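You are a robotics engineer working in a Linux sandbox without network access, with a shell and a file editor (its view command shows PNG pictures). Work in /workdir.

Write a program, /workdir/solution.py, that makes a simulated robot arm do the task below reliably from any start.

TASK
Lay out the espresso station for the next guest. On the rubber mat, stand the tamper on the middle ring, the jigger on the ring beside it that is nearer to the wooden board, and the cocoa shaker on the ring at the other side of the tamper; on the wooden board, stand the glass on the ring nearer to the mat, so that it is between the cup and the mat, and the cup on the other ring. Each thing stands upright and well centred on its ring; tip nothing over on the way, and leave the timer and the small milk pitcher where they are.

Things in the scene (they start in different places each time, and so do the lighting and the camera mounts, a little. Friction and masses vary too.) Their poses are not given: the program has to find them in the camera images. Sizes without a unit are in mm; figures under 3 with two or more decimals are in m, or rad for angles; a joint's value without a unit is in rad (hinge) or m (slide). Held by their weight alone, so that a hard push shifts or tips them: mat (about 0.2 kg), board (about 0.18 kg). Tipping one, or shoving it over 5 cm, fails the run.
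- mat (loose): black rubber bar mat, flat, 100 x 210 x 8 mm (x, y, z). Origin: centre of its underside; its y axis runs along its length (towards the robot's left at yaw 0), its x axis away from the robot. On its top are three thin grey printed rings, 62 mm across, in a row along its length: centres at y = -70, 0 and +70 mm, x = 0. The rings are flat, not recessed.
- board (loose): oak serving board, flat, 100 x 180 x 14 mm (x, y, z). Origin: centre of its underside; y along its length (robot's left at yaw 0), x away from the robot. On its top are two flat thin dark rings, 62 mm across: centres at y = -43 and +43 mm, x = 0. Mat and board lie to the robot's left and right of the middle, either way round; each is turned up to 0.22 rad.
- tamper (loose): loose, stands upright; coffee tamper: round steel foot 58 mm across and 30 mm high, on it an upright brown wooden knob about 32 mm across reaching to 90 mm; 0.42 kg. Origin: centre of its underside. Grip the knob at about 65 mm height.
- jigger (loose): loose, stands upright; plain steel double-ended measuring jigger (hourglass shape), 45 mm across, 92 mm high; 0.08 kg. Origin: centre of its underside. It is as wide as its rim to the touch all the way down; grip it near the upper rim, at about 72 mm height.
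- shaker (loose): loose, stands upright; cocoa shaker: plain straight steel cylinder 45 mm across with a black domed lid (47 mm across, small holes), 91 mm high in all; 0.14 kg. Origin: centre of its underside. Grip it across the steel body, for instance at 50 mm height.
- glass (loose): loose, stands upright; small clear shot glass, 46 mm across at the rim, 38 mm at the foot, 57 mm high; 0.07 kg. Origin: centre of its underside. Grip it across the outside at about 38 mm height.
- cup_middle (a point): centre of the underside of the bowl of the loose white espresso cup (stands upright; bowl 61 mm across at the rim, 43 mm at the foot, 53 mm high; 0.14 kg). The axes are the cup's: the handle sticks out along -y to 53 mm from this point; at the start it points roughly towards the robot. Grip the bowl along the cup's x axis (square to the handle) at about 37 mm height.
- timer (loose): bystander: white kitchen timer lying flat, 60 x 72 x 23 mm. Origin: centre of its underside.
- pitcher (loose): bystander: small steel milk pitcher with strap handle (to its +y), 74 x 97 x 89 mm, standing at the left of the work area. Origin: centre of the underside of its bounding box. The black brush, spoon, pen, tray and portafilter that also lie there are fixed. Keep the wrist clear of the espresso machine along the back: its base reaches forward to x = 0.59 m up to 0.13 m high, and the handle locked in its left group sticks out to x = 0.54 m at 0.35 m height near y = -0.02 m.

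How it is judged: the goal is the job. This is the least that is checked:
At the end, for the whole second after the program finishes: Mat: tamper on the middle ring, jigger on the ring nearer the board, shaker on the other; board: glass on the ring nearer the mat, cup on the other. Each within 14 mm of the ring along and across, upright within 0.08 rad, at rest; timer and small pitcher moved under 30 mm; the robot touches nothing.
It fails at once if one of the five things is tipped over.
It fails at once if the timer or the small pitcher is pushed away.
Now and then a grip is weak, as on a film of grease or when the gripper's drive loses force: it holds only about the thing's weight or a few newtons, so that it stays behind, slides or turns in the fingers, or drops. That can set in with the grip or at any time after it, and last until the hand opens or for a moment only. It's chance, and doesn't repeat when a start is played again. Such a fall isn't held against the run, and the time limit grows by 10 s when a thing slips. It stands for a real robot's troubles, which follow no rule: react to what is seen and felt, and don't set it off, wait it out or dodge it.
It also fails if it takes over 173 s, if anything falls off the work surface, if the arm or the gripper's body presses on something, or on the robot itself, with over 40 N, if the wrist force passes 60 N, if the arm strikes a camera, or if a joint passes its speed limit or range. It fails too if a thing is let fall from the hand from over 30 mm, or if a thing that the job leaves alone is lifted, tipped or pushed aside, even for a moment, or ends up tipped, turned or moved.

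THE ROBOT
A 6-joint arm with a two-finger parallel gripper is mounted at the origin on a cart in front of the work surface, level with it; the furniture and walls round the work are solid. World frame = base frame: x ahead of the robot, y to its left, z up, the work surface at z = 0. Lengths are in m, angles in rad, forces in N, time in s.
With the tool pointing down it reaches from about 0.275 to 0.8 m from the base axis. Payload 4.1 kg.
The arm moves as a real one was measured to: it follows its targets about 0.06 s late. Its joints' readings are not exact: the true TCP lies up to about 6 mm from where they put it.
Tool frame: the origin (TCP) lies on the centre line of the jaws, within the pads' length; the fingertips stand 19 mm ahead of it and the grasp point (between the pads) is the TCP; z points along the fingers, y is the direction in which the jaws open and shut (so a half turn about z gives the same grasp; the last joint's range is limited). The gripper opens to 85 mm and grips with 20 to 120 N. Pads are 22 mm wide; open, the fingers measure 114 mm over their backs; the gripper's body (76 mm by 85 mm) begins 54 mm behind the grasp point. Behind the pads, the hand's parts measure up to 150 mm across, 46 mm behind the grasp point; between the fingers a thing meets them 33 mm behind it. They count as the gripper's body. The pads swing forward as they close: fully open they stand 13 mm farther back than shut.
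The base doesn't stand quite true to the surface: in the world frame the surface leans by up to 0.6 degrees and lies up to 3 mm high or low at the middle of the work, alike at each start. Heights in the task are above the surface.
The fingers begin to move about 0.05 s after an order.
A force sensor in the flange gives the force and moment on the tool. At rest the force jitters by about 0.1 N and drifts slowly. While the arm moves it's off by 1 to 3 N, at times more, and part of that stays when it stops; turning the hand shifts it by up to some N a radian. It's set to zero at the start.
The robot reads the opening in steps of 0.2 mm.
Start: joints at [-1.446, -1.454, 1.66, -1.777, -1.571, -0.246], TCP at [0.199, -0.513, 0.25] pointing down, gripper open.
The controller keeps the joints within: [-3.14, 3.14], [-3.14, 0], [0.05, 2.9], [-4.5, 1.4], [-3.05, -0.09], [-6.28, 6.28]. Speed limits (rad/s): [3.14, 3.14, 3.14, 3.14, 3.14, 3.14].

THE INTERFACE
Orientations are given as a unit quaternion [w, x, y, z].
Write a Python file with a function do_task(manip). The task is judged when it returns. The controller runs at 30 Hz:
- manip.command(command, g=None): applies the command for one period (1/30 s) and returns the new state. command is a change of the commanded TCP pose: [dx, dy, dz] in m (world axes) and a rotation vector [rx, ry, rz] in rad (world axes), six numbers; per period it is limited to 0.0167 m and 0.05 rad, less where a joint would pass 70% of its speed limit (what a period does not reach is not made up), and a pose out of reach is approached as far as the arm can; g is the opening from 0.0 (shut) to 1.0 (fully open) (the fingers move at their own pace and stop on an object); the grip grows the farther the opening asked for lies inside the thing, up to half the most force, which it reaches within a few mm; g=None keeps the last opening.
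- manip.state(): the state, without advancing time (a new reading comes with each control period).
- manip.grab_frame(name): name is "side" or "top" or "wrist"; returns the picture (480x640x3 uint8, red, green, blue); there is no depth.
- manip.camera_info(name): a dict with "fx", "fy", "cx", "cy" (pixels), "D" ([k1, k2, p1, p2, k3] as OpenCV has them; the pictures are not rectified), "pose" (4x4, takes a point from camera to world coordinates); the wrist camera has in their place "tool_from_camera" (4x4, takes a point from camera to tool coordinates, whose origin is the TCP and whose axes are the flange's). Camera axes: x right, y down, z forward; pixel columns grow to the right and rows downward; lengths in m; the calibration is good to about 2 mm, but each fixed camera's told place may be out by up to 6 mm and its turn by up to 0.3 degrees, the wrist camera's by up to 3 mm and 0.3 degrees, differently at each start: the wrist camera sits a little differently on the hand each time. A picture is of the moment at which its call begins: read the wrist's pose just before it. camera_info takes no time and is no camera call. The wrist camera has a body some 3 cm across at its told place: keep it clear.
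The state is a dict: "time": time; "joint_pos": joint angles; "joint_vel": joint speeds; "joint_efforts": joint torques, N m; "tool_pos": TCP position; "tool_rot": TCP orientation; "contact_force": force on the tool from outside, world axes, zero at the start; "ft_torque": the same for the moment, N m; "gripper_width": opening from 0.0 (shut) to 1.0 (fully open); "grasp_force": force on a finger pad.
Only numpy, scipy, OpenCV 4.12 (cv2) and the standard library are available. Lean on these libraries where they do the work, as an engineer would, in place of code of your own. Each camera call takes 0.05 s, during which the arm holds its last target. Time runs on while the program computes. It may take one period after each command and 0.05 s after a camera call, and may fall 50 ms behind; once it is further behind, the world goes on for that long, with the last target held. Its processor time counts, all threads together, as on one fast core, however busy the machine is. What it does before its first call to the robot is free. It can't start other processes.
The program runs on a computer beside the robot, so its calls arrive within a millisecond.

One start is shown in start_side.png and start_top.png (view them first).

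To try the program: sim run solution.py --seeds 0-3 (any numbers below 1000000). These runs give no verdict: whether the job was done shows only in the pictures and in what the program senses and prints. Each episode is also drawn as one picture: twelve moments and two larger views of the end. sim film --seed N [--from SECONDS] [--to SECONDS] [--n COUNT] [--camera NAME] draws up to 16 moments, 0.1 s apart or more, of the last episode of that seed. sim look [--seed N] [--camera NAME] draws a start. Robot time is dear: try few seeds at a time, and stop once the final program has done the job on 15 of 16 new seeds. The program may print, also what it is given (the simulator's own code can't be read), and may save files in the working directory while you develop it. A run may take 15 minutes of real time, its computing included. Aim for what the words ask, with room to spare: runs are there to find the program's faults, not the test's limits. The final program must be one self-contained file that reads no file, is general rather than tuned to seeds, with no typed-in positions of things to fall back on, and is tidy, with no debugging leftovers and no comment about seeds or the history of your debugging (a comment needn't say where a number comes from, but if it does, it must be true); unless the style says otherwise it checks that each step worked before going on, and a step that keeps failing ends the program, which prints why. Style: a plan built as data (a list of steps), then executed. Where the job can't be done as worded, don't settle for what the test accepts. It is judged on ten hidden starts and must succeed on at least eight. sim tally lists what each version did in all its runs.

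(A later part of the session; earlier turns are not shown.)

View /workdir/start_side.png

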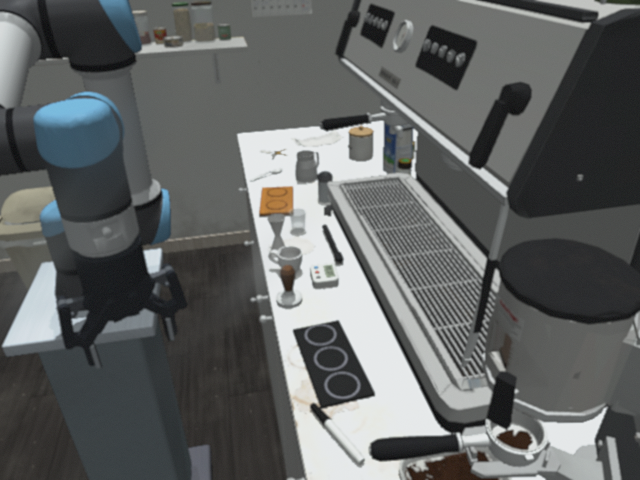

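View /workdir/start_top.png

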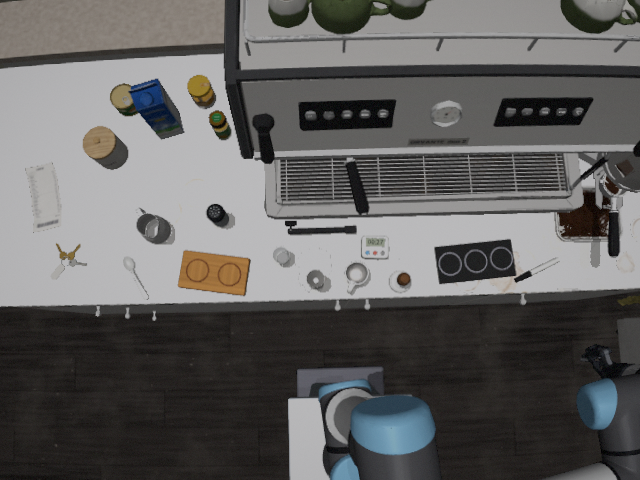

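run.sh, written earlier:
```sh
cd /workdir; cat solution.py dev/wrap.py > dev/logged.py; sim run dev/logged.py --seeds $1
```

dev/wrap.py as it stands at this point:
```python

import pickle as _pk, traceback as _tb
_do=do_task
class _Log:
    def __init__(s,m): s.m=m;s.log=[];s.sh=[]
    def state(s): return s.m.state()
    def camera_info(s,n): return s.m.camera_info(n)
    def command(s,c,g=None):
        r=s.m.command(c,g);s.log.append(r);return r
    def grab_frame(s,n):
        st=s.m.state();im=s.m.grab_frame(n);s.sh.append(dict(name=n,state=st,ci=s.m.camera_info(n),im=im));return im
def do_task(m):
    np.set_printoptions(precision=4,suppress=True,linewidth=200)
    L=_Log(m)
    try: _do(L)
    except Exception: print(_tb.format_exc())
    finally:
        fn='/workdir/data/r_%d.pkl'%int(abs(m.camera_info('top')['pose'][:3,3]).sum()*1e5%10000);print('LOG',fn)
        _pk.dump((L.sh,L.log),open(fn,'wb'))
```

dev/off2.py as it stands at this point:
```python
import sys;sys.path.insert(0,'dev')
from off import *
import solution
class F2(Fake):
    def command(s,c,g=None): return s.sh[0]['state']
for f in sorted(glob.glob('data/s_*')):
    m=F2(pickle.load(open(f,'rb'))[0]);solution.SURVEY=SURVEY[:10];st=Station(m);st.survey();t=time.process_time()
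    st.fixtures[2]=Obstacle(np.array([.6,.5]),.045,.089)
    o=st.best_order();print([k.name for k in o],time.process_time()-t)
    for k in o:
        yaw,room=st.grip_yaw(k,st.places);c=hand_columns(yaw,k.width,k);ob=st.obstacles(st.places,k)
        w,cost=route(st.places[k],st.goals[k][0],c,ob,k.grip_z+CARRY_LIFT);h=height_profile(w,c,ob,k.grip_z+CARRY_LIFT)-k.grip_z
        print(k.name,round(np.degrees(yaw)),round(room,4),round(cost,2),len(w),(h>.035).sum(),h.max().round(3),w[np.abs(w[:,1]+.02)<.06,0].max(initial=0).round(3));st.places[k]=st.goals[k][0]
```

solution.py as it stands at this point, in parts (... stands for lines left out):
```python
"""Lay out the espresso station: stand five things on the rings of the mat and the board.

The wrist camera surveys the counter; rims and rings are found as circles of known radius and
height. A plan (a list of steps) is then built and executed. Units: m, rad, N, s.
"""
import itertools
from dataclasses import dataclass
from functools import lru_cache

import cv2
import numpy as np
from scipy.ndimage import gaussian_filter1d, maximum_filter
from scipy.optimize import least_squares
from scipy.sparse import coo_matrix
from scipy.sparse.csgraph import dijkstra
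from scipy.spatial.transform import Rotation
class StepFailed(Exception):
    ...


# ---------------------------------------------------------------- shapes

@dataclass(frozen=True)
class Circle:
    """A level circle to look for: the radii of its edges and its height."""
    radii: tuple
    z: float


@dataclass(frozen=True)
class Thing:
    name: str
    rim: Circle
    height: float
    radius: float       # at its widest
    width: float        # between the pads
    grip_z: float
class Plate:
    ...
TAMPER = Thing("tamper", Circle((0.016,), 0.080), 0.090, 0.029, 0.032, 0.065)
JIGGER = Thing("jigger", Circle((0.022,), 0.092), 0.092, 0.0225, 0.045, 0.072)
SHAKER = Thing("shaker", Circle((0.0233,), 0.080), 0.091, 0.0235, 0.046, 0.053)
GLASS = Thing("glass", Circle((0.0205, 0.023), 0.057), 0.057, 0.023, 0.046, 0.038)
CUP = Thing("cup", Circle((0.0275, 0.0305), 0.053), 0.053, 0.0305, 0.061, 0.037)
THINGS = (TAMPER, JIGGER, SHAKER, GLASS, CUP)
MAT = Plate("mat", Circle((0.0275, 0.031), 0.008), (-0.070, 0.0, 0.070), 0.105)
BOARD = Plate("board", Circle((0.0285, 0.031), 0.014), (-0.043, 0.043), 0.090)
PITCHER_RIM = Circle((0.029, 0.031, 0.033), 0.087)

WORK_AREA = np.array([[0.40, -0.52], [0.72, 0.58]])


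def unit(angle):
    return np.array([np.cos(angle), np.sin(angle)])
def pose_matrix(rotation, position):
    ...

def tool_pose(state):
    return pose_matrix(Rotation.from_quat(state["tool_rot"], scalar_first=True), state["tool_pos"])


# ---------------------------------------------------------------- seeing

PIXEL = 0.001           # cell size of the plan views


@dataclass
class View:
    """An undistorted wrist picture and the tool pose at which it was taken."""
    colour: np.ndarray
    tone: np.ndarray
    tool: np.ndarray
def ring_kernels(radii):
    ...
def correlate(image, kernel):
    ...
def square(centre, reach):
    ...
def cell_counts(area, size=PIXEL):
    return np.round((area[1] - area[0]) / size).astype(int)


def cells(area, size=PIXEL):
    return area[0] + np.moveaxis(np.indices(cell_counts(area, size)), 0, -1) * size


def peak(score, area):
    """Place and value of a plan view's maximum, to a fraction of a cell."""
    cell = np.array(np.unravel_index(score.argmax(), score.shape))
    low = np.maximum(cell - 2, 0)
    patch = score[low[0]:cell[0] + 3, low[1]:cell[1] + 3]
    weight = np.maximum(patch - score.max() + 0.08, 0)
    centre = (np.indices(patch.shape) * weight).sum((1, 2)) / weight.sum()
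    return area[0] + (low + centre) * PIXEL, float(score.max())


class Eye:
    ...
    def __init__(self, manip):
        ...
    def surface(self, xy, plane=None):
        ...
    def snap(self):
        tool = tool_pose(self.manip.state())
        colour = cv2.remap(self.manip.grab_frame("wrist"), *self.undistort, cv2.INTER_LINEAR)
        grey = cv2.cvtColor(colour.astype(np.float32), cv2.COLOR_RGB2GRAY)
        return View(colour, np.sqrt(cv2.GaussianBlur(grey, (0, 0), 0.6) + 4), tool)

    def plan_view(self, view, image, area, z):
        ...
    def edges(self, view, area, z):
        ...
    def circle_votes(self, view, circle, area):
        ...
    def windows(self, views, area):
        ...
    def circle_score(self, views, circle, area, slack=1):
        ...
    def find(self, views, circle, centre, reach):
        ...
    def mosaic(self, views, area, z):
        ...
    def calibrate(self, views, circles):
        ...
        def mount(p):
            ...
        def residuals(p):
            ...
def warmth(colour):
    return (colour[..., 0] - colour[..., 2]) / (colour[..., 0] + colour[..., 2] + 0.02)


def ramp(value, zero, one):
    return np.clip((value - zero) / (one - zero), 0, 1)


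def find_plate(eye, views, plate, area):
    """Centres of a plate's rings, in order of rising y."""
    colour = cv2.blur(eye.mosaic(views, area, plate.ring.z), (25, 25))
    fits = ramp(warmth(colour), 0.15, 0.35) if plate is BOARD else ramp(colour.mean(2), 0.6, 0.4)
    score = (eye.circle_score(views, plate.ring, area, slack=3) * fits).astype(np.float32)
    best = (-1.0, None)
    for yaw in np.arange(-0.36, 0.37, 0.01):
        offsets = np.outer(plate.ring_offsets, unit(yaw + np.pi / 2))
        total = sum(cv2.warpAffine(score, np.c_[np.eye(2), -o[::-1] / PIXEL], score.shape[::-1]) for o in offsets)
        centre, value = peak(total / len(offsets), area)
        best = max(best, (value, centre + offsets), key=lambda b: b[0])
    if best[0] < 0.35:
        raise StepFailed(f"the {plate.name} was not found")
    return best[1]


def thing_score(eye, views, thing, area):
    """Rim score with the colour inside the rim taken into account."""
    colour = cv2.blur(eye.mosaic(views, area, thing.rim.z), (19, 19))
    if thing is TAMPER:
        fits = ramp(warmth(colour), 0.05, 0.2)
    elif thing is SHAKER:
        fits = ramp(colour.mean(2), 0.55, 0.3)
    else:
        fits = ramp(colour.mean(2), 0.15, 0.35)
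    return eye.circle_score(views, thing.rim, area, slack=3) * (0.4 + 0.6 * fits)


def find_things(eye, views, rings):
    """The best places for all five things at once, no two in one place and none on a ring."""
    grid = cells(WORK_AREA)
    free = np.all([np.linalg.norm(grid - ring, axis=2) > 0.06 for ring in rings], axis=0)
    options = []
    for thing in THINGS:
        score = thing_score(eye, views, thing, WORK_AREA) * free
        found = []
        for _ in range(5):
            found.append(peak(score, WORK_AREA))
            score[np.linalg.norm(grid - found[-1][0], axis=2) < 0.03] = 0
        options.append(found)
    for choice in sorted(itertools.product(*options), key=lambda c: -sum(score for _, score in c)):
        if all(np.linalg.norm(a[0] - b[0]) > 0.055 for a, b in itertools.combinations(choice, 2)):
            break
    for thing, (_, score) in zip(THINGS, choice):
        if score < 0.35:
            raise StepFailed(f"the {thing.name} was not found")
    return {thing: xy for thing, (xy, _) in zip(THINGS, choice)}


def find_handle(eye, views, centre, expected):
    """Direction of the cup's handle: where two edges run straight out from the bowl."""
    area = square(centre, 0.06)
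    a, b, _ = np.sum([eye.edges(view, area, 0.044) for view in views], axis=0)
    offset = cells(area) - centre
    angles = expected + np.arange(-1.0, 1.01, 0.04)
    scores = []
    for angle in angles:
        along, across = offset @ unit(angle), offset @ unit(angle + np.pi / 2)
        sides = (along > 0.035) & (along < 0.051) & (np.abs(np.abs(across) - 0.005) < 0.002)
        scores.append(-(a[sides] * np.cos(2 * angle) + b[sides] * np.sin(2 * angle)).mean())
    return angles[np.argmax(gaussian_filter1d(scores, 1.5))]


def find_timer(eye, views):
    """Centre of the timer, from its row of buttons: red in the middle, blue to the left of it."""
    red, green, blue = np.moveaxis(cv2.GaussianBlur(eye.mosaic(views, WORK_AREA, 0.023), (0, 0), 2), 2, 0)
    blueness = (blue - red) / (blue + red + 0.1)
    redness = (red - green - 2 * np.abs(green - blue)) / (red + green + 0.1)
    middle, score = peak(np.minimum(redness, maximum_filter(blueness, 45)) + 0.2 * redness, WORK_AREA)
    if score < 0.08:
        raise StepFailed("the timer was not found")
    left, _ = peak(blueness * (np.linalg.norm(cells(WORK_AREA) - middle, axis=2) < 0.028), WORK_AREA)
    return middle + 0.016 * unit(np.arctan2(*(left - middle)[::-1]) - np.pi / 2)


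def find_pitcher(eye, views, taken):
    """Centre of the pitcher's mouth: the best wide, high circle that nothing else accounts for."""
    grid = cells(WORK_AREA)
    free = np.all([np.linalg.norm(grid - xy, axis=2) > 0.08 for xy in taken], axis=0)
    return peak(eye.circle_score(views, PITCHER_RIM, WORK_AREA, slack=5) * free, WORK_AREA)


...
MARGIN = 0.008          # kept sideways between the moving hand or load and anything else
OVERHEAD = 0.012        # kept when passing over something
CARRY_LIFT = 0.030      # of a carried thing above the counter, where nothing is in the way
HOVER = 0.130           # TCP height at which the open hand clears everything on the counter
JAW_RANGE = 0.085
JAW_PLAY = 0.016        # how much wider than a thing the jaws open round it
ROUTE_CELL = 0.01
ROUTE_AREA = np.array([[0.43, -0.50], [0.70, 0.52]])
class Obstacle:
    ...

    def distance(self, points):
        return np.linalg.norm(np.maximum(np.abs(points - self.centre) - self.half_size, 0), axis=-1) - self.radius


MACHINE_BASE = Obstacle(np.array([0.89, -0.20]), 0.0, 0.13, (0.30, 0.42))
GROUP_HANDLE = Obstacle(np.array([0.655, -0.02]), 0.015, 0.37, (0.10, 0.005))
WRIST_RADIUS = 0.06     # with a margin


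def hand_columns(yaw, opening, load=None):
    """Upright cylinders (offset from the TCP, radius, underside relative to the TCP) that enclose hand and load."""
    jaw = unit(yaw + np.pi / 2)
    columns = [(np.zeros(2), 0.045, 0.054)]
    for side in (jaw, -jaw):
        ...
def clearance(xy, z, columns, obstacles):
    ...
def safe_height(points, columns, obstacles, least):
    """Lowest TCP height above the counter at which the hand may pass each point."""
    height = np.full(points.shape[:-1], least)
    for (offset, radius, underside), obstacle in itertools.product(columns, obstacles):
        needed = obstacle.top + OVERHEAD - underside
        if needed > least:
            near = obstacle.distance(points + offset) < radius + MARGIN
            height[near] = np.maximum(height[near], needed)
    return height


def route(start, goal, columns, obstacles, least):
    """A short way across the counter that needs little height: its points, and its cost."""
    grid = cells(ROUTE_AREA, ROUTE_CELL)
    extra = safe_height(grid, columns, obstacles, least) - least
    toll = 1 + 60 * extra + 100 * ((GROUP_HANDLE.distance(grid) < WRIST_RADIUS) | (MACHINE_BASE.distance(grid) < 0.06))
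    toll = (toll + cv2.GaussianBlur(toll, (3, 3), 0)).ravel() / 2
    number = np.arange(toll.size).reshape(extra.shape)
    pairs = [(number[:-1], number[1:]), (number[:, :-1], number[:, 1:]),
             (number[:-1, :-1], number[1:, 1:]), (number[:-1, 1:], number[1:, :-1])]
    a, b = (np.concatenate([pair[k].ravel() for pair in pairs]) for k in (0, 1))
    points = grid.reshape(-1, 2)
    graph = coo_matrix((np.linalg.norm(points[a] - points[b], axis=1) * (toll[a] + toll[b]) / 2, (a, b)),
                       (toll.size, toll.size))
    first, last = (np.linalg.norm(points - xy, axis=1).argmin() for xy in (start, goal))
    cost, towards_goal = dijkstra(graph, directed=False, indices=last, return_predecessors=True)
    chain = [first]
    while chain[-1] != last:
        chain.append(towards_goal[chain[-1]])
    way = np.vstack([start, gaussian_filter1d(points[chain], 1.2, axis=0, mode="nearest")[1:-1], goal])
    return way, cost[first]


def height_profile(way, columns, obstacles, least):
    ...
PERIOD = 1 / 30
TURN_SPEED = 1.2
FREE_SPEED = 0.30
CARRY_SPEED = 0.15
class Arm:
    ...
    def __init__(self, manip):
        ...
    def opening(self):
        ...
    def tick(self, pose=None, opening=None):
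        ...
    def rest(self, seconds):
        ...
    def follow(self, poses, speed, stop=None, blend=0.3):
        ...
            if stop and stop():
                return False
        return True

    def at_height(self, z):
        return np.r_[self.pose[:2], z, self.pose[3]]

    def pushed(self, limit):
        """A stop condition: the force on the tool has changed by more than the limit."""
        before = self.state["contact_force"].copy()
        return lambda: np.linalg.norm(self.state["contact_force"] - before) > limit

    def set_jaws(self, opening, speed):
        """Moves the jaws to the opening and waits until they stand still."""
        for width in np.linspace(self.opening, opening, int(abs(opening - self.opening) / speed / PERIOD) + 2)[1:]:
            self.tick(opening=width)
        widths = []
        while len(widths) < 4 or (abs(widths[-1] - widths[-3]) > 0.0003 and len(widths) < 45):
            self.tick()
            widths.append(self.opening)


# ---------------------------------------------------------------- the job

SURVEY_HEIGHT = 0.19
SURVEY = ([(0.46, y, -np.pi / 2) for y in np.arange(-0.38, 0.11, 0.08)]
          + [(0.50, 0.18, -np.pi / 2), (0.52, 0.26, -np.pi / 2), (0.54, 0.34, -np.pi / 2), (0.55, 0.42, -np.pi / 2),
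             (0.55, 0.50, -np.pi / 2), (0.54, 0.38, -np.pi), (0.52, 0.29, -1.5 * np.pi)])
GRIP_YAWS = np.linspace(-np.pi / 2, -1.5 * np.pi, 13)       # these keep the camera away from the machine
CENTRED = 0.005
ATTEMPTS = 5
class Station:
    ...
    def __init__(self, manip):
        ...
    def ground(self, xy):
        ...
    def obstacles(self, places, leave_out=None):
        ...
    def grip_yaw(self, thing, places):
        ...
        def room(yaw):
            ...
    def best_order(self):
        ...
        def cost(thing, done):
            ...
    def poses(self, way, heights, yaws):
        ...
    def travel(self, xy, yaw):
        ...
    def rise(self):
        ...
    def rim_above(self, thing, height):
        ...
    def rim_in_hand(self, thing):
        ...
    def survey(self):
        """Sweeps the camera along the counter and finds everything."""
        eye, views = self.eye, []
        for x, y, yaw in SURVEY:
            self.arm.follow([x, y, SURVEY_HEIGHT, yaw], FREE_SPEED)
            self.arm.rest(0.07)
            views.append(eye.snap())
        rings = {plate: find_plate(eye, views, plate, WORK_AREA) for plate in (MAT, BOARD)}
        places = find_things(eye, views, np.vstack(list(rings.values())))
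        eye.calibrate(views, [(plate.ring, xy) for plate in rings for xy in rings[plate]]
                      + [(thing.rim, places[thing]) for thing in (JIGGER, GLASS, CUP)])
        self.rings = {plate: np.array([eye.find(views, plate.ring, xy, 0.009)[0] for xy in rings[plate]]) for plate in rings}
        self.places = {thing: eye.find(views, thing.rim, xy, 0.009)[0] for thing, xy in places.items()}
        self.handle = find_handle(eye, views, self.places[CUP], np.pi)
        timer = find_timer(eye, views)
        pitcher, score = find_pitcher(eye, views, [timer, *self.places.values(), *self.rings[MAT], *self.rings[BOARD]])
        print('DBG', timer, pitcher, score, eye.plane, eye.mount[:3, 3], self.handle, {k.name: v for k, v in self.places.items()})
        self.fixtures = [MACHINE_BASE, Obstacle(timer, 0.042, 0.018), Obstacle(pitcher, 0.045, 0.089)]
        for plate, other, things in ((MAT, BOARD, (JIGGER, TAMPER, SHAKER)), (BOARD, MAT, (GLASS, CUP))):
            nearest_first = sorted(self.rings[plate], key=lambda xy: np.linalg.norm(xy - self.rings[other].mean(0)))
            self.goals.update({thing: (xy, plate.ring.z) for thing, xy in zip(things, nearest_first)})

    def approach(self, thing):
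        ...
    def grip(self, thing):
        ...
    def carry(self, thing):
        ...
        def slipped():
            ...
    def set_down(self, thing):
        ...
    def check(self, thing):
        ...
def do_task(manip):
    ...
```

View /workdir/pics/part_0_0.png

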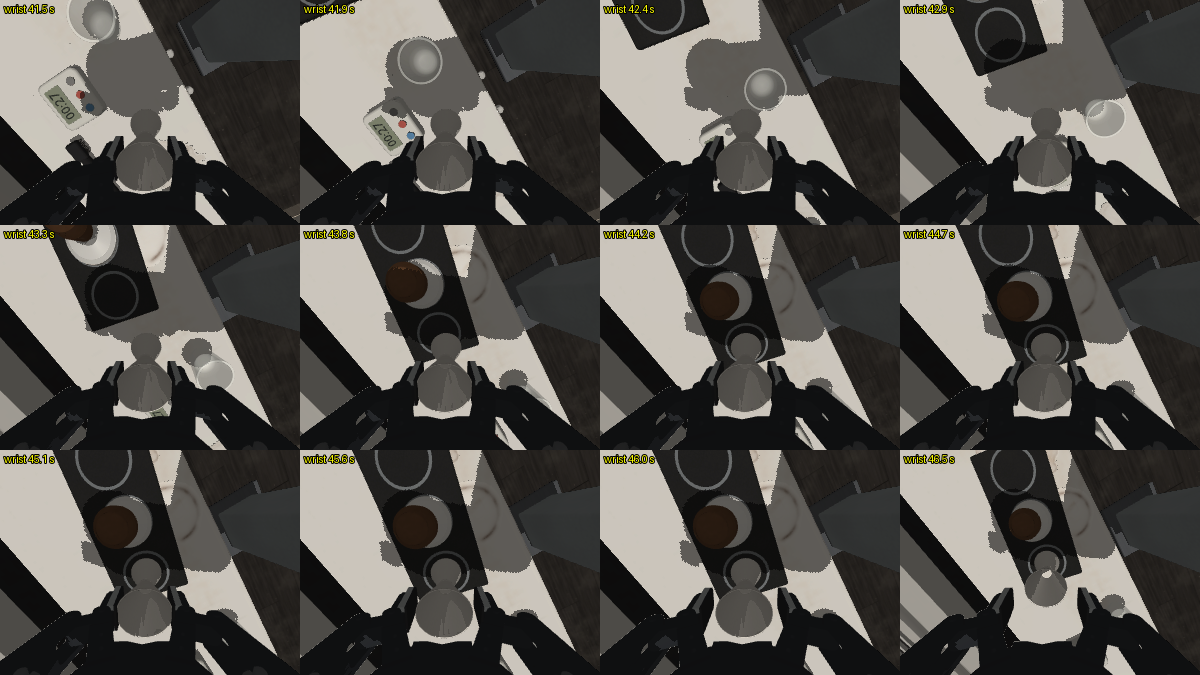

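```bash
cd /workdir; rm data/r_8021.pkl; python3 - <<'E'
s=open('solution.py').read()
s=s.replace('''        grey = cv2.cvtColor(colour.astype(np.float32), cv2.COLOR_RGB2GRAY)
''','''        grey = colour @ np.float32([0.6, 0.3, 0.1])        # mostly red, so that brown stands out from black
''')
a=s.index("def find_plate(");b=s.index("def thing_score(")
s=s[:a]+'''def fit_plate(score, plate, area):
    """The row of rings that best fits a plan view of ring scores: their centres, and the mean score."""
    fits = []
    for yaw in np.arange(-0.40, 0.41, 0.01):
        offsets = np.outer(plate.ring_offsets, unit(yaw + np.pi / 2))
        total = sum(cv2.warpAffine(score, np.c_[np.eye(2), -o[::-1] / PIXEL], score.shape[::-1]) for o in offsets)
        centre, value = peak(total / len(offsets), area)
        fits.append((centre + offsets, value))
    return max(fits, key=lambda fit: fit[1])


def find_plate(eye, views, plate):
    """Centres of the rings of a plate on which nothing stands."""
    colour = cv2.blur(eye.mosaic(views, WORK_AREA, plate.ring.z), (25, 25))
    fits = ramp(warmth(colour), 0.15, 0.35) if plate is BOARD else ramp(colour.mean(2), 0.6, 0.4)
    rings, score = fit_plate(eye.circle_score(views, plate.ring, WORK_AREA, slack=3) * fits, plate, WORK_AREA)
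    if score < SEEN:
        raise StepFailed(f"the {plate.name} was not found")
    return rings


'''+s[b:]
s=s.replace("find_plate(eye, views, plate, WORK_AREA)","find_plate(eye, views, plate)")
s=s.replace("        if score < 0.35:\n","        if score < SEEN:\n")
s=s.replace("PIXEL = 0.001           # cell size of the plan views\n","PIXEL = 0.001           # cell size of the plan views\nSEEN = 0.42             # least score at which a circle counts as found\n")
s=s.replace('''    grid = cells(WORK_AREA)
    free = np.all([np.linalg.norm(grid - ring, axis=2) > 0.06 for ring in rings], axis=0)
''','''    free = away_from(rings, 0.06, WORK_AREA)
''')
s=s.replace("score[np.linalg.norm(grid - found[-1][0], axis=2) < 0.03] = 0","score = score * away_from([found[-1][0]], 0.03, WORK_AREA)")
s=s.replace("blueness * (np.linalg.norm(cells(WORK_AREA) - middle, axis=2) < 0.028)","blueness * ~away_from([middle], 0.028, WORK_AREA)")
s=s.replace('''    grid = cells(WORK_AREA)
    free = np.all([np.linalg.norm(grid - xy, axis=2) > 0.08 for xy in taken], axis=0)
    return peak(eye.circle_score(views, PITCHER_RIM, WORK_AREA, slack=5) * free, WORK_AREA)
''','''    score = eye.circle_score(views, PITCHER_RIM, WORK_AREA, slack=5)
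    return peak(score * away_from(taken, 0.08, WORK_AREA), WORK_AREA)
''')
s=s.replace('''def peak(score''','''def away_from(points, distance, area):
    """Mask of the cells farther than the distance from all the points."""
    mask = np.ones(cell_counts(area), np.uint8)
    for point in points:
        cv2.circle(mask, np.round((point - area[0])[::-1] / PIXEL).astype(int).tolist(), round(distance / PIXEL), 0, -1)
    return mask.astype(bool)


def peak(score''')
s=s.replace('''    toll = 1 + 60 * extra + 100 * ((GROUP_HANDLE.distance(grid) < WRIST_RADIUS) | (MACHINE_BASE.distance(grid) < 0.06))
''','''    toll = 1 + 60 * extra + 100 * (GROUP_HANDLE.distance(grid) < WRIST_RADIUS)
    toll += 100 * (MACHINE_BASE.distance(grid) < HAND_RADIUS) + ramp(grid[..., 0] - WORK_AREA[0, 0], 0.06, 0.03)
    for obstacle in obstacles:
        toll += 4 * ramp(obstacle.distance(grid), 0.035, 0.02)
''')
s=s.replace('''"""A short way across the counter that needs little height: its points, and its cost."""''','''"""A short way that needs little height and shuns the counter's edge and the obstacles: its points and cost."""''')
s=s.replace("WRIST_RADIUS = 0.06     # with a margin\n","WRIST_RADIUS = 0.062    # with a margin\nHAND_RADIUS = 0.062     # of the open fingers, with a margin\n")
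s=s.replace("np.full(points.shape[:-1], least)","np.full(points.shape[:-1], least, float)")
a=s.index("    def pushed(");b=s.index("    def set_jaws")
s=s[:a]+'''    def lower(self, z, speed, limit, blend=0.2):
        """Goes straight down to z. Returns False if it stopped on meeting more than the limit of force."""
        free = self.rest(0.1)[2]
        if self.follow(self.at_height(z), speed, lambda: self.state["contact_force"][2] - free > limit, blend):
            return True
        self.tick(self.at_height(self.state["tool_pos"][2]))
        return False

'''+s[b:]
s=s[:s.index("# ---------------------------------------------------------------- the job")]
s+='''# ---------------------------------------------------------------- the steps

SURVEY_HEIGHT = 0.19
ALONG = -np.pi / 2      # the hand's yaw at which the camera looks along the counter
SURVEY = ([(0.46, y, ALONG) for y in np.arange(-0.38, 0.11, 0.08)]
          + [(0.50, 0.18, ALONG), (0.52, 0.26, ALONG), (0.54, 0.34, ALONG), (0.55, 0.42, ALONG), (0.55, 0.50, ALONG),
             (0.54, 0.38, ALONG - np.pi / 2), (0.52, 0.29, ALONG - np.pi)])
GRIP_YAWS = np.linspace(ALONG, ALONG - np.pi, 13)       # these keep the camera away from the machine
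SQUEEZE = 0.010         # how far inside a thing the jaws are sent
FIRM = 25.0             # least pad force of a sound grip
SLIP = 0.002            # shift of the held rim in the picture that counts as a slip
CENTRED = 0.005


class Station:
    """What is known of the scene, and the steps that act on it."""

    def __init__(self, manip):
        self.arm, self.eye = Arm(manip), Eye(manip)
        self.rings = {}         # plate -> ring centres, the one nearest the other plate first
        self.places = {}        # thing -> where it stands
        self.fixtures = []      # obstacles that stay where they are
        self.handle = np.pi     # direction of the cup's handle
        self.held_rim = None    # where the rim of the held thing was seen, relative to the TCP
        self.sag = 0.0          # how far the held thing may have slid down
        self.path = None        # poses of the carry under way

    # -- geometry

    def goal(self, thing):
        plate, ring = GOALS[thing]
        return self.rings[plate][ring]

    def misplaced(self):
        return [thing for thing in THINGS if np.linalg.norm(self.places[thing] - self.goal(thing)) > CENTRED]

    def inset(self, plate, xy):
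        """How far inside a plate's edge a point lies; negative outside."""
        rings = self.rings[plate]
        along = (rings[-1] - rings[0]) / np.linalg.norm(rings[-1] - rings[0])
        offset = xy - rings.mean(0)
        return min(plate.half_length - abs(offset @ along), PLATE_HALF_WIDTH - abs(offset @ [along[1], -along[0]]))

    def ground(self, xy):
        """Height above the counter of what a thing would stand on."""
        return max(plate.ring.z * (self.inset(plate, xy) > 0) for plate in self.rings)

    def level(self, xy, height):
        """World height of a level given above what a thing would stand on."""
        return self.eye.surface(xy) + self.ground(xy) + height

    def obstacles(self, places, leave_out):
        found = list(self.fixtures)
        for thing, xy in places.items():
            if thing is leave_out:
                continue
            top = self.ground(xy) + thing.height
            found.append(Obstacle(xy, thing.width / 2, top))
            if thing is TAMPER:
                found.append(Obstacle(xy, thing.radius, self.ground(xy) + 0.030))
            if thing is CUP:
                found.append(Obstacle(xy + 0.043 * unit(self.handle), 0.011, top))
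        return found

    def grip_yaw(self, thing, places):
        """The hand's yaw that leaves the most room at both ends of a thing's move, and that room."""
        obstacles = self.obstacles(places, thing)

        def room(yaw):
            columns = hand_columns(yaw, thing.width + JAW_PLAY)
            return min(clearance(xy, self.ground(xy) + thing.grip_z, columns, obstacles)
                       for xy in (places[thing], self.goal(thing)))

        yaws = [self.handle - 2 * np.pi] if thing is CUP else GRIP_YAWS
        yaw = max(yaws, key=lambda yaw: min(room(yaw), 0.02) - 0.001 * abs(np.cos(yaw)))
        return yaw, room(yaw)

    def best_order(self):
        """The order of the remaining moves that keeps the hand well clear and carries least over other things."""
        @lru_cache
        def cost(thing, done):
            places = {other: self.goal(other) if other in done else xy for other, xy in self.places.items()}
            yaw, room = self.grip_yaw(thing, places)
            blocked = any(np.linalg.norm(xy - self.goal(thing)) < thing.radius + other.radius + 0.004
                          for other, xy in places.items() if other is not thing)
            _, toll = route(places[thing], self.goal(thing), hand_columns(yaw, thing.width, thing),
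                            self.obstacles(places, thing), thing.grip_z + CARRY_LIFT)
            return toll + 100 * max(0.012 - room, 0) + 100 * blocked

        return min(itertools.permutations(self.misplaced()),
                   key=lambda order: sum(cost(thing, frozenset(order[:k])) for k, thing in enumerate(order)))

    def can_stand(self, thing, xy):
        """Whether the held thing could be stood here: on one level, and with room to open the hand."""
        columns = hand_columns(self.arm.pose[3], thing.width + JAW_PLAY, thing)
        return (all(not -thing.radius - 0.002 < self.inset(plate, xy) < 0.012 for plate in self.rings) and
                clearance(xy, self.ground(xy) + thing.grip_z, columns, self.obstacles(self.places, thing)) > 0.002)

    # -- building blocks

    def poses(self, way, heights, yaws):
        return np.c_[way, self.eye.surface(way) + heights, np.broadcast_to(yaws, len(way))]

    def travel(self, xy, yaw, height=HOVER):
        """Takes the open hand over everything to above xy."""
        arm = self.arm
        way, _ = route(arm.pose[:2], xy, [], [], HOVER)
        heights = np.linspace(HOVER, height, len(way))
        arm.follow(self.poses(way, heights, np.linspace(arm.pose[3], yaw, len(way))), FREE_SPEED)
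        arm.rest(0.1)

    def sight(self, views, thing, reach):
        """Looks for a thing standing near its last known place."""
        xy = self.places[thing]
        return self.eye.find(views, Circle(thing.rim.radii, thing.rim.z + self.ground(xy)), xy, reach)

    def rim_in_hand(self, thing):
        """Where the held thing's rim appears, relative to the TCP, and how clearly."""
        view = self.eye.snap()
        tcp = view.tool[:3, 3]
        rim = Circle(thing.rim.radii, thing.rim.z - thing.grip_z + tcp[2] - self.eye.surface(tcp[:2]))
        xy, score = self.eye.find([view], rim, tcp[:2], 0.015)
        return xy - tcp[:2], score

    def holding(self, thing):
        return self.arm.opening > thing.width - SQUEEZE + 0.002

    def slip_watch(self, thing):
        """A stop condition: the pads lose force, or (every other period) the rim has moved in the picture."""
        ticks = itertools.count(1)

        def slipped():
            if self.arm.state["grasp_force"] < FIRM:
                return True
            if next(ticks) % 2:
                return False
            xy, score = self.rim_in_hand(thing)
            self.trace.append((np.linalg.norm(xy - self.held_rim), score))  # DBG
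            return score < 0.3 or np.linalg.norm(xy - self.held_rim) > SLIP

        return slipped

    def touch_down(self, thing):
        """Lowers the held thing until it stands."""
        arm = self.arm
        standing = self.level(arm.pose[:2], thing.grip_z)
        slow_from = standing + 0.005
        if arm.pose[2] > slow_from + self.sag and not arm.lower(slow_from + self.sag, 0.04, 4.0):
            return
        if arm.pose[2] > slow_from + 0.001 and not arm.lower(slow_from, 0.02, 3.0):
            return
        met = not arm.lower(standing - 0.005, 0.008, 2.5, blend=0.1)
        print('DBG touch', met, arm.pose[2] - standing)

    def let_go(self, thing):
        """Opens the hand and takes it up, clear of everything."""
        arm = self.arm
        arm.set_jaws(max(thing.width + JAW_PLAY, arm.opening), 0.05)
        self.held_rim = self.path = None
        arm.follow(arm.at_height(max(self.eye.surface(arm.pose[:2]) + HOVER, arm.pose[2])), 0.15)
        arm.set_jaws(JAW_RANGE, 0.2)

    def look_round(self, xy):
        """Three pictures of the counter round a point."""
        views = []
        for shift in (-0.03, 0.04, 0.11):
            spot = np.array([min(xy[0], 0.56), xy[1] + shift])
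            if spot[1] < 0.25:
                spot[0] = min(spot[0], 0.47)
            self.travel(spot, ALONG, HOVER + 0.04)
            views.append(self.eye.snap())
        return views

    def refit_plate(self, views, plate):
        """Brings a plate's rings up to date, if enough of them shows round the things that stand there."""
        rings = self.rings[plate]
        area = rings.mean(0) + np.array([[-0.06, -0.13], [0.06, 0.13]])
        found, score = fit_plate(self.eye.circle_score(views, plate.ring, area), plate, area)
        found = found if found[0, 1] - found[-1, 1] < 0 and rings[0, 1] < rings[-1, 1] else found[::-1]
        print('DBG refit', plate.name, (found - rings).ravel(), score)
        if score > 0.3:
            self.rings[plate] = found

    # -- steps

    def survey(self):
        """Sweeps the camera along the counter and finds everything."""
        eye, views = self.eye, []
        for x, y, yaw in SURVEY:
            self.arm.follow([x, y, SURVEY_HEIGHT, yaw], FREE_SPEED)
            self.arm.rest(0.07)
            views.append(eye.snap())
        rings = {plate: find_plate(eye, views, plate) for plate in (MAT, BOARD)}
        places = find_things(eye, views, [*rings[MAT], *rings[BOARD]])
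        eye.calibrate(views, [(plate.ring, xy) for plate in rings for xy in rings[plate]]
                      + [(thing.rim, places[thing]) for thing in (JIGGER, GLASS, CUP)])
        for plate, other in ((MAT, BOARD), (BOARD, MAT)):
            nearest_first = sorted(rings[plate], key=lambda xy: np.linalg.norm(xy - rings[other].mean(0)))
            self.rings[plate] = np.array([eye.find(views, plate.ring, xy, 0.009)[0] for xy in nearest_first])
        self.places = {thing: eye.find(views, thing.rim, xy, 0.009)[0] for thing, xy in places.items()}
        self.handle = find_handle(eye, views, self.places[CUP], 0.0, np.pi)
        timer = find_timer(eye, views)
        pitcher, score = find_pitcher(eye, views, [timer, *places.values(), *rings[MAT], *rings[BOARD]])
        print('DBG', timer, pitcher, score, eye.plane, eye.mount[:3, 3], self.handle, {k.name: v for k, v in self.places.items()})
        self.fixtures = [MACHINE_BASE, Obstacle(timer, 0.042, 0.023), Obstacle(pitcher, 0.045, 0.089)]

    def approach(self, thing):
        """Hovers above the thing and checks its place from close by."""
        yaw, room = self.grip_yaw(thing, self.places)
        self.travel(self.places[thing], yaw)
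        xy, score = self.sight([self.eye.snap()], thing, 0.012)
        print('DBG', thing.name, f'yaw {np.degrees(yaw):.0f} room {room:.3f} seen', xy - self.places[thing], round(score, 2))
        if score < SEEN or np.linalg.norm(xy - self.places[thing]) > 0.005:
            raise StepFailed(f"the {thing.name} is not where it was")
        if room < -0.002:
            raise StepFailed(f"there is no room for the hand round the {thing.name} or its ring")

    def grip(self, thing):
        arm = self.arm
        arm.tick(opening=thing.width + JAW_PLAY)
        if not arm.lower(self.level(self.places[thing], thing.grip_z), 0.07, 4.0, blend=0.3):
            raise StepFailed(f"the hand met something on the way down to the {thing.name}")
        arm.set_jaws(thing.width - SQUEEZE, 0.05)
        self.held_rim, score = self.rim_in_hand(thing)
        self.sag = 0.0
        print('DBG grip', round(arm.opening, 4), round(arm.state["grasp_force"]), self.held_rim, round(score, 2))
        if abs(arm.opening - thing.width) > 0.007 or arm.state["grasp_force"] < FIRM:
            raise StepFailed(f"no firm grip on the {thing.name}")

    def carry(self, thing):
        """Lifts the thing and takes it, low and watched, to above its ring."""
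        arm = self.arm
        columns, obstacles = hand_columns(arm.pose[3], thing.width, thing), self.obstacles(self.places, thing)
        least = thing.grip_z + CARRY_LIFT
        way, _ = route(arm.pose[:2], self.goal(thing), columns, obstacles, least)
        self.path = self.poses(way, height_profile(way, columns, obstacles, least), arm.pose[3])
        slipped = self.slip_watch(thing)
        self.trace = [(0, 1)]  # DBG
        ok = arm.follow(self.path[0], 0.07, slipped, 0.2) and arm.follow(self.path, CARRY_SPEED, slipped, 0.2)
        print('DBG carry', round(self.path[:, 2].max() - thing.grip_z, 3), np.max(self.trace[:-1] or self.trace, 0)[0].round(4), np.min(self.trace[:-1] or self.trace, 0)[1].round(2), np.array(self.trace[-1]), round(arm.state['grasp_force']))
        if not ok:
            raise StepFailed(f"the grip on the {thing.name} gave way")

    def set_down(self, thing):
        self.touch_down(thing)
        self.places[thing] = self.arm.pose[:2]
        self.let_go(thing)

    def check(self, thing):
        """Sees from above that the thing stands centred on its ring."""
        xy, score = self.sight([self.eye.snap()], thing, 0.02)
        print('DBG check', thing.name, xy - self.goal(thing), round(score, 2), self.arm.state['time'])
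        if score < SEEN or np.linalg.norm(xy - self.goal(thing)) > CENTRED:
            raise StepFailed(f"the {thing.name} does not stand centred on its ring")

    def inspect(self, plate):
        """Sees that all that belongs on a plate still stands on its ring."""
        views = self.look_round(self.rings[plate].mean(0))
        self.refit_plate(views, plate)
        for thing in THINGS:
            if GOALS[thing][0] is plate:
                xy, score = self.sight(views, thing, 0.02)
                print('DBG inspect', thing.name, xy - self.goal(thing), round(score, 2))
                if score < SEEN:
                    raise StepFailed(f"the {thing.name} is not seen standing on the {plate.name}")
                self.places[thing] = xy
                if thing in self.misplaced():
                    raise StepFailed(f"the {thing.name} is off its ring")

    # -- recovery

    def rescue(self, thing):
        """Stands a thing whose grip gave way at the nearest spot on its path that will do."""
        arm = self.arm
        arm.rest(0.1)
        xy, score = self.rim_in_hand(thing)
        # The camera looks at a slant, so a rim that has sunk appears shifted by about half as much.
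        self.sag = min(2 * np.linalg.norm(xy - self.held_rim) + 0.004, 0.03) if score > 0.4 else 0.03
        print('DBG rescue', xy - self.held_rim, score, arm.opening, arm.state['grasp_force'], self.can_stand(thing, arm.pose[:2]), arm.pose)
        if self.holding(thing) and not self.can_stand(thing, arm.pose[:2]):
            here = np.linalg.norm(self.path[:, :2] - arm.pose[:2], axis=1).argmin()
            spot = min((k for k, pose in enumerate(self.path)
                        if k in (0, len(self.path) - 1) or self.can_stand(thing, pose[:2])), key=lambda k: abs(k - here))
            stretch = self.path[np.linspace(here, spot, abs(spot - here) + 1).round().astype(int)]
            arm.follow(stretch + [0, 0, max(self.sag - 0.008, 0), 0], 0.1, lambda: not self.holding(thing))
        if self.holding(thing):
            self.sag = max(self.sag, 0.03)
            self.touch_down(thing)
        self.places[thing] = arm.pose[:2]

    def relocate(self, thing):
        """Finds a thing again: from where the hand is, else by looking round its last known place."""
        views = [self.eye.snap()]
        xy, score = self.sight(views, thing, 0.015)
        print('DBG relocate', xy - self.places[thing], score)
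        if score < 0.6 or np.linalg.norm(xy - self.places[thing]) > 0.012:
            views = self.look_round(self.places[thing])
            area = square(self.places[thing], 0.11)
            others = away_from([xy for other, xy in self.places.items() if other is not thing], 0.04, area)
            self.places[thing], score = max(
                (peak(thing_score(self.eye, views, thing, area, ground) * others, area)
                 for ground in (0.0, MAT.ring.z, BOARD.ring.z)), key=lambda found: found[1])
            xy, score = self.sight(views, thing, 0.01)
            print('DBG relocate wide', xy, score)
            if score < SEEN:
                raise StepFailed(f"the {thing.name} is not seen standing anywhere near; it may have fallen over")
        self.places[thing] = xy
        if thing is CUP:
            self.handle = find_handle(self.eye, views, xy, self.ground(xy), self.handle)

    def recover(self, thing):
        """Leaves the hand empty and clear of everything, and the thing's place known."""
        if self.path is not None:
            self.rescue(thing)
        self.let_go(thing)
        self.relocate(thing)


# ---------------------------------------------------------------- the plan

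GOALS = {JIGGER: (MAT, 0), TAMPER: (MAT, 1), SHAKER: (MAT, 2),      # rings count from the other plate
         GLASS: (BOARD, 0), CUP: (BOARD, 1)}
MOVE = ("approach", "grip", "carry", "set_down", "check")
ATTEMPTS = 7


@dataclass(frozen=True)
class Step:
    action: str
    subject: object = None      # a Thing, a Plate or nothing

    def __str__(self):
        return f"{self.action} {self.subject.name}" if self.subject else self.action


def build_plan(station):
    """The steps that are left to do, given what is known of the scene."""
    if not station.fixtures:
        return [Step("survey")]
    order = station.best_order()
    plates = (BOARD, MAT) if order and GOALS[order[-1]][0] is BOARD else (MAT, BOARD)
    return [Step(action, thing) for thing in order for action in MOVE] + [Step("inspect", plate) for plate in plates]


def execute(station, plan):
    """Runs the steps in turn. Returns the step that failed and why, or None."""
    for step in plan:
        try:
            getattr(station, step.action)(*filter(None, [step.subject]))
        except StepFailed as why:
            return step, why
    return None


def do_task(manip):
    cv2.setNumThreads(1)
    station = Station(manip)
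    failures = Counter()
    while True:
        plan = build_plan(station)
        failure = execute(station, plan)
        if failure is None:
            if plan[-1].action == "inspect":
                print(f"Done after {manip.state()['time']:.0f} s: all five things stand on their rings.")
                return
            continue
        step, why = failure
        print(f"{manip.state()['time']:.1f} s, {step}: {why}")
        failures[step.subject] += 1
        try:
            if isinstance(step.subject, Thing):
                station.recover(step.subject)
        except StepFailed as why:
            print(f"Giving up: {why}")
            return
        if failures[step.subject] >= ATTEMPTS:
            print(f"Giving up: '{step}' keeps failing.")
            return
'''
s=s.replace("import itertools\n","import itertools\nfrom collections import Counter\n")
s=s.replace("PITCHER_RIM =","PLATE_HALF_WIDTH = 0.050\nPITCHER_RIM =")
s=s.replace("def find_handle(eye, views, centre, expected)","def find_handle(eye, views, centre, ground, expected)").replace("eye.edges(view, area, 0.044)","eye.edges(view, area, ground + 0.044)")
s=s.replace("def thing_score(eye, views, thing, area):","def thing_score(eye, views, thing, area, ground=0.0):").replace('''    colour = cv2.blur(eye.mosaic(views, area, thing.rim.z), (19, 19))''','''    rim = thing.rim.raised(ground)
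    colour = cv2.blur(eye.mosaic(views, area, rim.z), (19, 19))''').replace("eye.circle_score(views, thing.rim, area, slack=3) * (0.4","eye.circle_score(views, rim, area, slack=3) * (0.4")
s=s.replace('''    radii: tuple
    z: float
''','''    radii: tuple
    z: float

    def raised(self, height):
        return Circle(self.radii, self.z + height)
''')
s=s.replace("Circle(thing.rim.radii, thing.rim.z + self.ground(xy))","thing.rim.raised(self.ground(xy))").replace("Circle(thing.rim.radii, thing.rim.z - thing.grip_z + tcp[2] - self.eye.surface(tcp[:2]))","thing.rim.raised(tcp[2] - self.eye.surface(tcp[:2]) - thing.grip_z)")
s=s.replace("found = found if found[0, 1] - found[-1, 1] < 0 and rings[0, 1] < rings[-1, 1] else found[::-1]","found = found if rings[0, 1] < rings[-1, 1] else found[::-1]")
open('solution.py','w').write(s)
w=open('dev/wrap.py').read()
w=w.replace("_pk.dump((L.sh,L.log),open(fn,'wb'))","""for k,x in enumerate(L.sh):
            x['im']=cv2.imencode('.png' if k<14 or x['state']['gripper_width']>.95 else '.jpg',x['im'])[1]
        _pk.dump((L.sh,L.log),open(fn,'wb'))""")
open('dev/wrap.py','w').write(w)
E
sed -i 's/st.goals\[k\]\[0\]/st.goal(k)/g' dev/off2.py; python3 dev/off2.py | grep -v DBG && bash dev/run.sh 1-2
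```

```text
['shaker', 'cup', 'glass', 'tamper', 'jigger'] 1.1849248610000007
shaker -90 0.0406 0.3 29 0 0.03 0.0
cup -205 0.0105 0.43 32 0 0.03 0.0
glass -255 0.0264 0.5 33 5 0.044 0.46
tamper -90 0.0287 0.95 75 0 0.03 0.46
jigger -135 0.0197 0.5 45 0 0.03 0.469
['tamper', 'shaker', 'cup', 'glass', 'jigger'] 0.8751029619999997
tamper -135 0.0232 0.18 18 0 0.03 0.0
shaker -90 0.0405 1.11 48 20 0.065 0.474
cup -201 0.0524 1.28 45 19 0.097 0.48
glass -90 0.0216 1.29 64 13 0.085 0.48
jigger -90 0.0405 0.47 41 0 0.03 0.473
['tamper', 'jigger', 'cup', 'glass', 'shaker'] 1.007374170000002
tamper -105 0.0216 0.97 33 14 0.069 0.48
jigger -120 0.02 0.89 37 6 0.069 0.48
cup -173 0.0379 0.16 15 0 0.03 0.0
glass -105 0.023 0.7 45 9 0.043 0.46
shaker -135 0.0252 0.89 60 0 0.035 0.469
seed 1: ran (123.74 s, 5.97 s of it while the program computed)
  peaks (forces smoothed over 0.04 s; joint_speed as a share of its limit): {'wrist_N': 11.73, 'joint_speed': 0.47}
  printed:
    DBG [ 0.5328 -0.0743] [0.5949 0.488 ] 0.5448542833328247 [ 0.0012 -0.0033 -0.0032] [ 0.0732  0.0069 -0.1224] 2.5415926535897935 {'tamper': array([0.5097, 0.1632]), 'jigger': array([ 0.4371, -0.1279]), 'shaker': array([ 0.4493, -0.0243]), 'glass': array([0.6243, 0.3399]), 'cup': array([0.453 , 0.0801])}
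    DBG tamper yaw -135 room 0.023 seen [-0.0005 -0.0009] 0.73
    DBG grip 0.0305 59 [ 0.0006 -0.0001] 0.72
    DBG carry 0.031 0.0002 0.67 [0.0024 0.6755] 61
    29.5 s, carry tamper: the grip on the tamper gave way
    DBG rescue [-0.0017 -0.0017] 0.6756755709648132 0.030013758782201406 60.83475153835025 True [ 0.4805  0.3347  0.0955 -2.3562]
    DBG touch True 0.00342939831362013
    DBG relocate [ 0.0008 -0.0023] 0.49499332904815674
    DBG relocate wide [0.4816 0.3336] 0.576667070388794
    DBG shaker yaw -90 room 0.041 seen [ 0.0004 -0.0015] 0.88
    DBG grip 0.0445 60 [ 0.0014 -0.0049] 0.56
    DBG carry 0.067 0.0004 0.53 [0.0003 0.5409] 61
    DBG touch True -0.0003647030627541986
    DBG check shaker [-0.0001 -0.0012] 0.73 54.4833
    DBG cup yaw -214 room 0.048 seen [-0.0005  0.0014] 0.72
    DBG grip 0.0592 7 [-0.0001  0.0007] 0.65
    59.8 s, grip cup: no firm grip on the cup
    DBG relocate [-0.0008  0.0006] 0.7101114988327026
    DBG jigger yaw -90 room 0.040 seen [0.0003 0.0004] 0.85
    DBG grip 0.0427 60 [ 0.0006 -0.0003] 0.75
    DBG carry 0.067 0.0004 0.71 [0.0001 0.7908] 61
    DBG touch True -0.0004837897299466848
    DBG check jigger [ 0.0005 -0.0004] 0.77 77.575
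    DBG cup yaw -196 room 0.052 seen [ 0.0004 -0.0007] 0.73
    DBG grip 0.0579 62 [ 0.0007 -0.0004] 0.63
    DBG carry 0.033 0.0003 0.61 [0.0001 0.6199] 64
    DBG touch True 0.002657634438836369
    DBG check cup [ 0.0008 -0.0009] 0.7 93.1583
    DBG glass yaw -90 room 0.022 seen [ 0.0016 -0.0002] 0.77
    DBG grip 0.043 60 [0.0008 0.0002] 0.68
    DBG carry 0.113 0.0013 0.59 [0.0001 0.6912] 61
    DBG touch True 0.0011179933749719748
    DBG check glass [0.0004 0.    ] 0.76 113.8083
    DBG refit board [0.0004 0.     0.0031 0.0001] 0.6813501119613647
    DBG inspect glass [-0.0001  0.0003] 0.75
    DBG inspect cup [-0.0015 -0.0007] 0.87
    DBG refit mat [ 0.0001 -0.0001  0.0004  0.      0.0007  0.0001] 0.47037315368652344
    DBG inspect tamper [ 0.0006 -0.001 ] 0.59
    DBG inspect jigger [0.0001 0.0004] 0.86
    DBG inspect shaker [-0.0011 -0.0019] 0.72
    Done after 122 s: all five things stand on their rings.
    LOG /workdir/data/r_6487.pkl
seed 2: ran (111.07 s, 4.9 s of it while the program computed)
  peaks (forces smoothed over 0.04 s; joint_speed as a share of its limit): {'wrist_N': 12.46, 'joint_speed': 0.58}
  printed:
    DBG [ 0.5401 -0.074 ] [0.586  0.4949] 0.5682330131530762 [ 0.0012  0.0014 -0.0051] [ 0.0747  0.0046 -0.1221] 2.7415926535897936 {'tamper': array([0.6279, 0.3391]), 'jigger': array([0.5134, 0.1702]), 'shaker': array([ 0.448 , -0.1301]), 'glass': array([ 0.4475, -0.0237]), 'cup': array([0.458 , 0.0819])}
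    DBG shaker yaw -90 room 0.041 seen [ 0.0004 -0.0019] 0.9
    DBG grip 0.0445 60 [ 0.0013 -0.0062] 0.52
    DBG carry 0.033 0.0002 0.49 [0.0001 0.5066] 61
    DBG touch True 0.0010889990706770686
    DBG check shaker [-0.0001 -0.0017] 0.77 34.8833
    DBG cup yaw -203 room 0.010 seen [-0.0008  0.0007] 0.81
    DBG grip 0.0581 62 [-0.0011  0.0001] 0.73
    DBG carry 0.031 0.0005 0.71 [0.0002 0.7484] 64
    DBG touch True 0.0007790115362803773
    DBG check cup [-0.0011 -0.0006] 0.86 49.3167
    DBG glass yaw -255 room 0.027 seen [-0.0011  0.0019] 0.67
    DBG grip 0.043 60 [-0.001   0.0019] 0.63
    DBG carry 0.044 0.0012 0.6 [0.0004 0.6799] 61
    DBG touch True 0.0002893338688250771
    DBG check glass [-0.0035  0.0173] 0.72 64.15
    64.2 s, check glass: the glass does not stand centred on its ring
    DBG relocate [-0.0009  0.0014] 0.7033848762512207
    DBG tamper yaw -90 room 0.029 seen [ 0.0015 -0.0006] 0.86
    DBG grip 0.0305 59 [ 0.0005 -0.0006] 0.7
    DBG carry 0.033 0.0007 0.61 [0.0004 0.738 ] 60
    DBG touch True 0.000912899878988932
    DBG check tamper [ 0.0002 -0.0004] 0.69 85.1833
    DBG jigger yaw -135 room 0.020 seen [ 0.0005 -0.0005] 0.87
    DBG grip 0.0427 60 [-0.0001 -0.0011] 0.72
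    DBG carry 0.033 0.0003 0.7 [0.     0.7153] 61
    DBG touch True 0.0008576510374098123
    DBG check jigger [ 0.0006 -0.0004] 0.82 100.8167
    DBG refit mat [-0.0001  0.0004  0.0001  0.0003  0.0003  0.0003] 0.5543968677520752
    DBG inspect tamper [-0.0006 -0.0002] 0.65
    DBG inspect jigger [ 0.0003 -0.0003] 0.83
    DBG inspect shaker [-0.0005 -0.0007] 0.72
    DBG refit board [ 0.0001  0.0001  0.0019 -0.    ] 0.6723631024360657
    DBG inspect glass [-0.0004  0.0003] 0.81
    DBG inspect cup [-0.0025 -0.0015] 0.8
    Done after 109 s: all five things stand on their rings.
    LOG /workdir/data/r_7261.pkl
seed 1 drawn, picture: /workdir/pics/film_7_1.png
seed 2 drawn, picture: /workdir/pics/film_7_2.png
2 run
```

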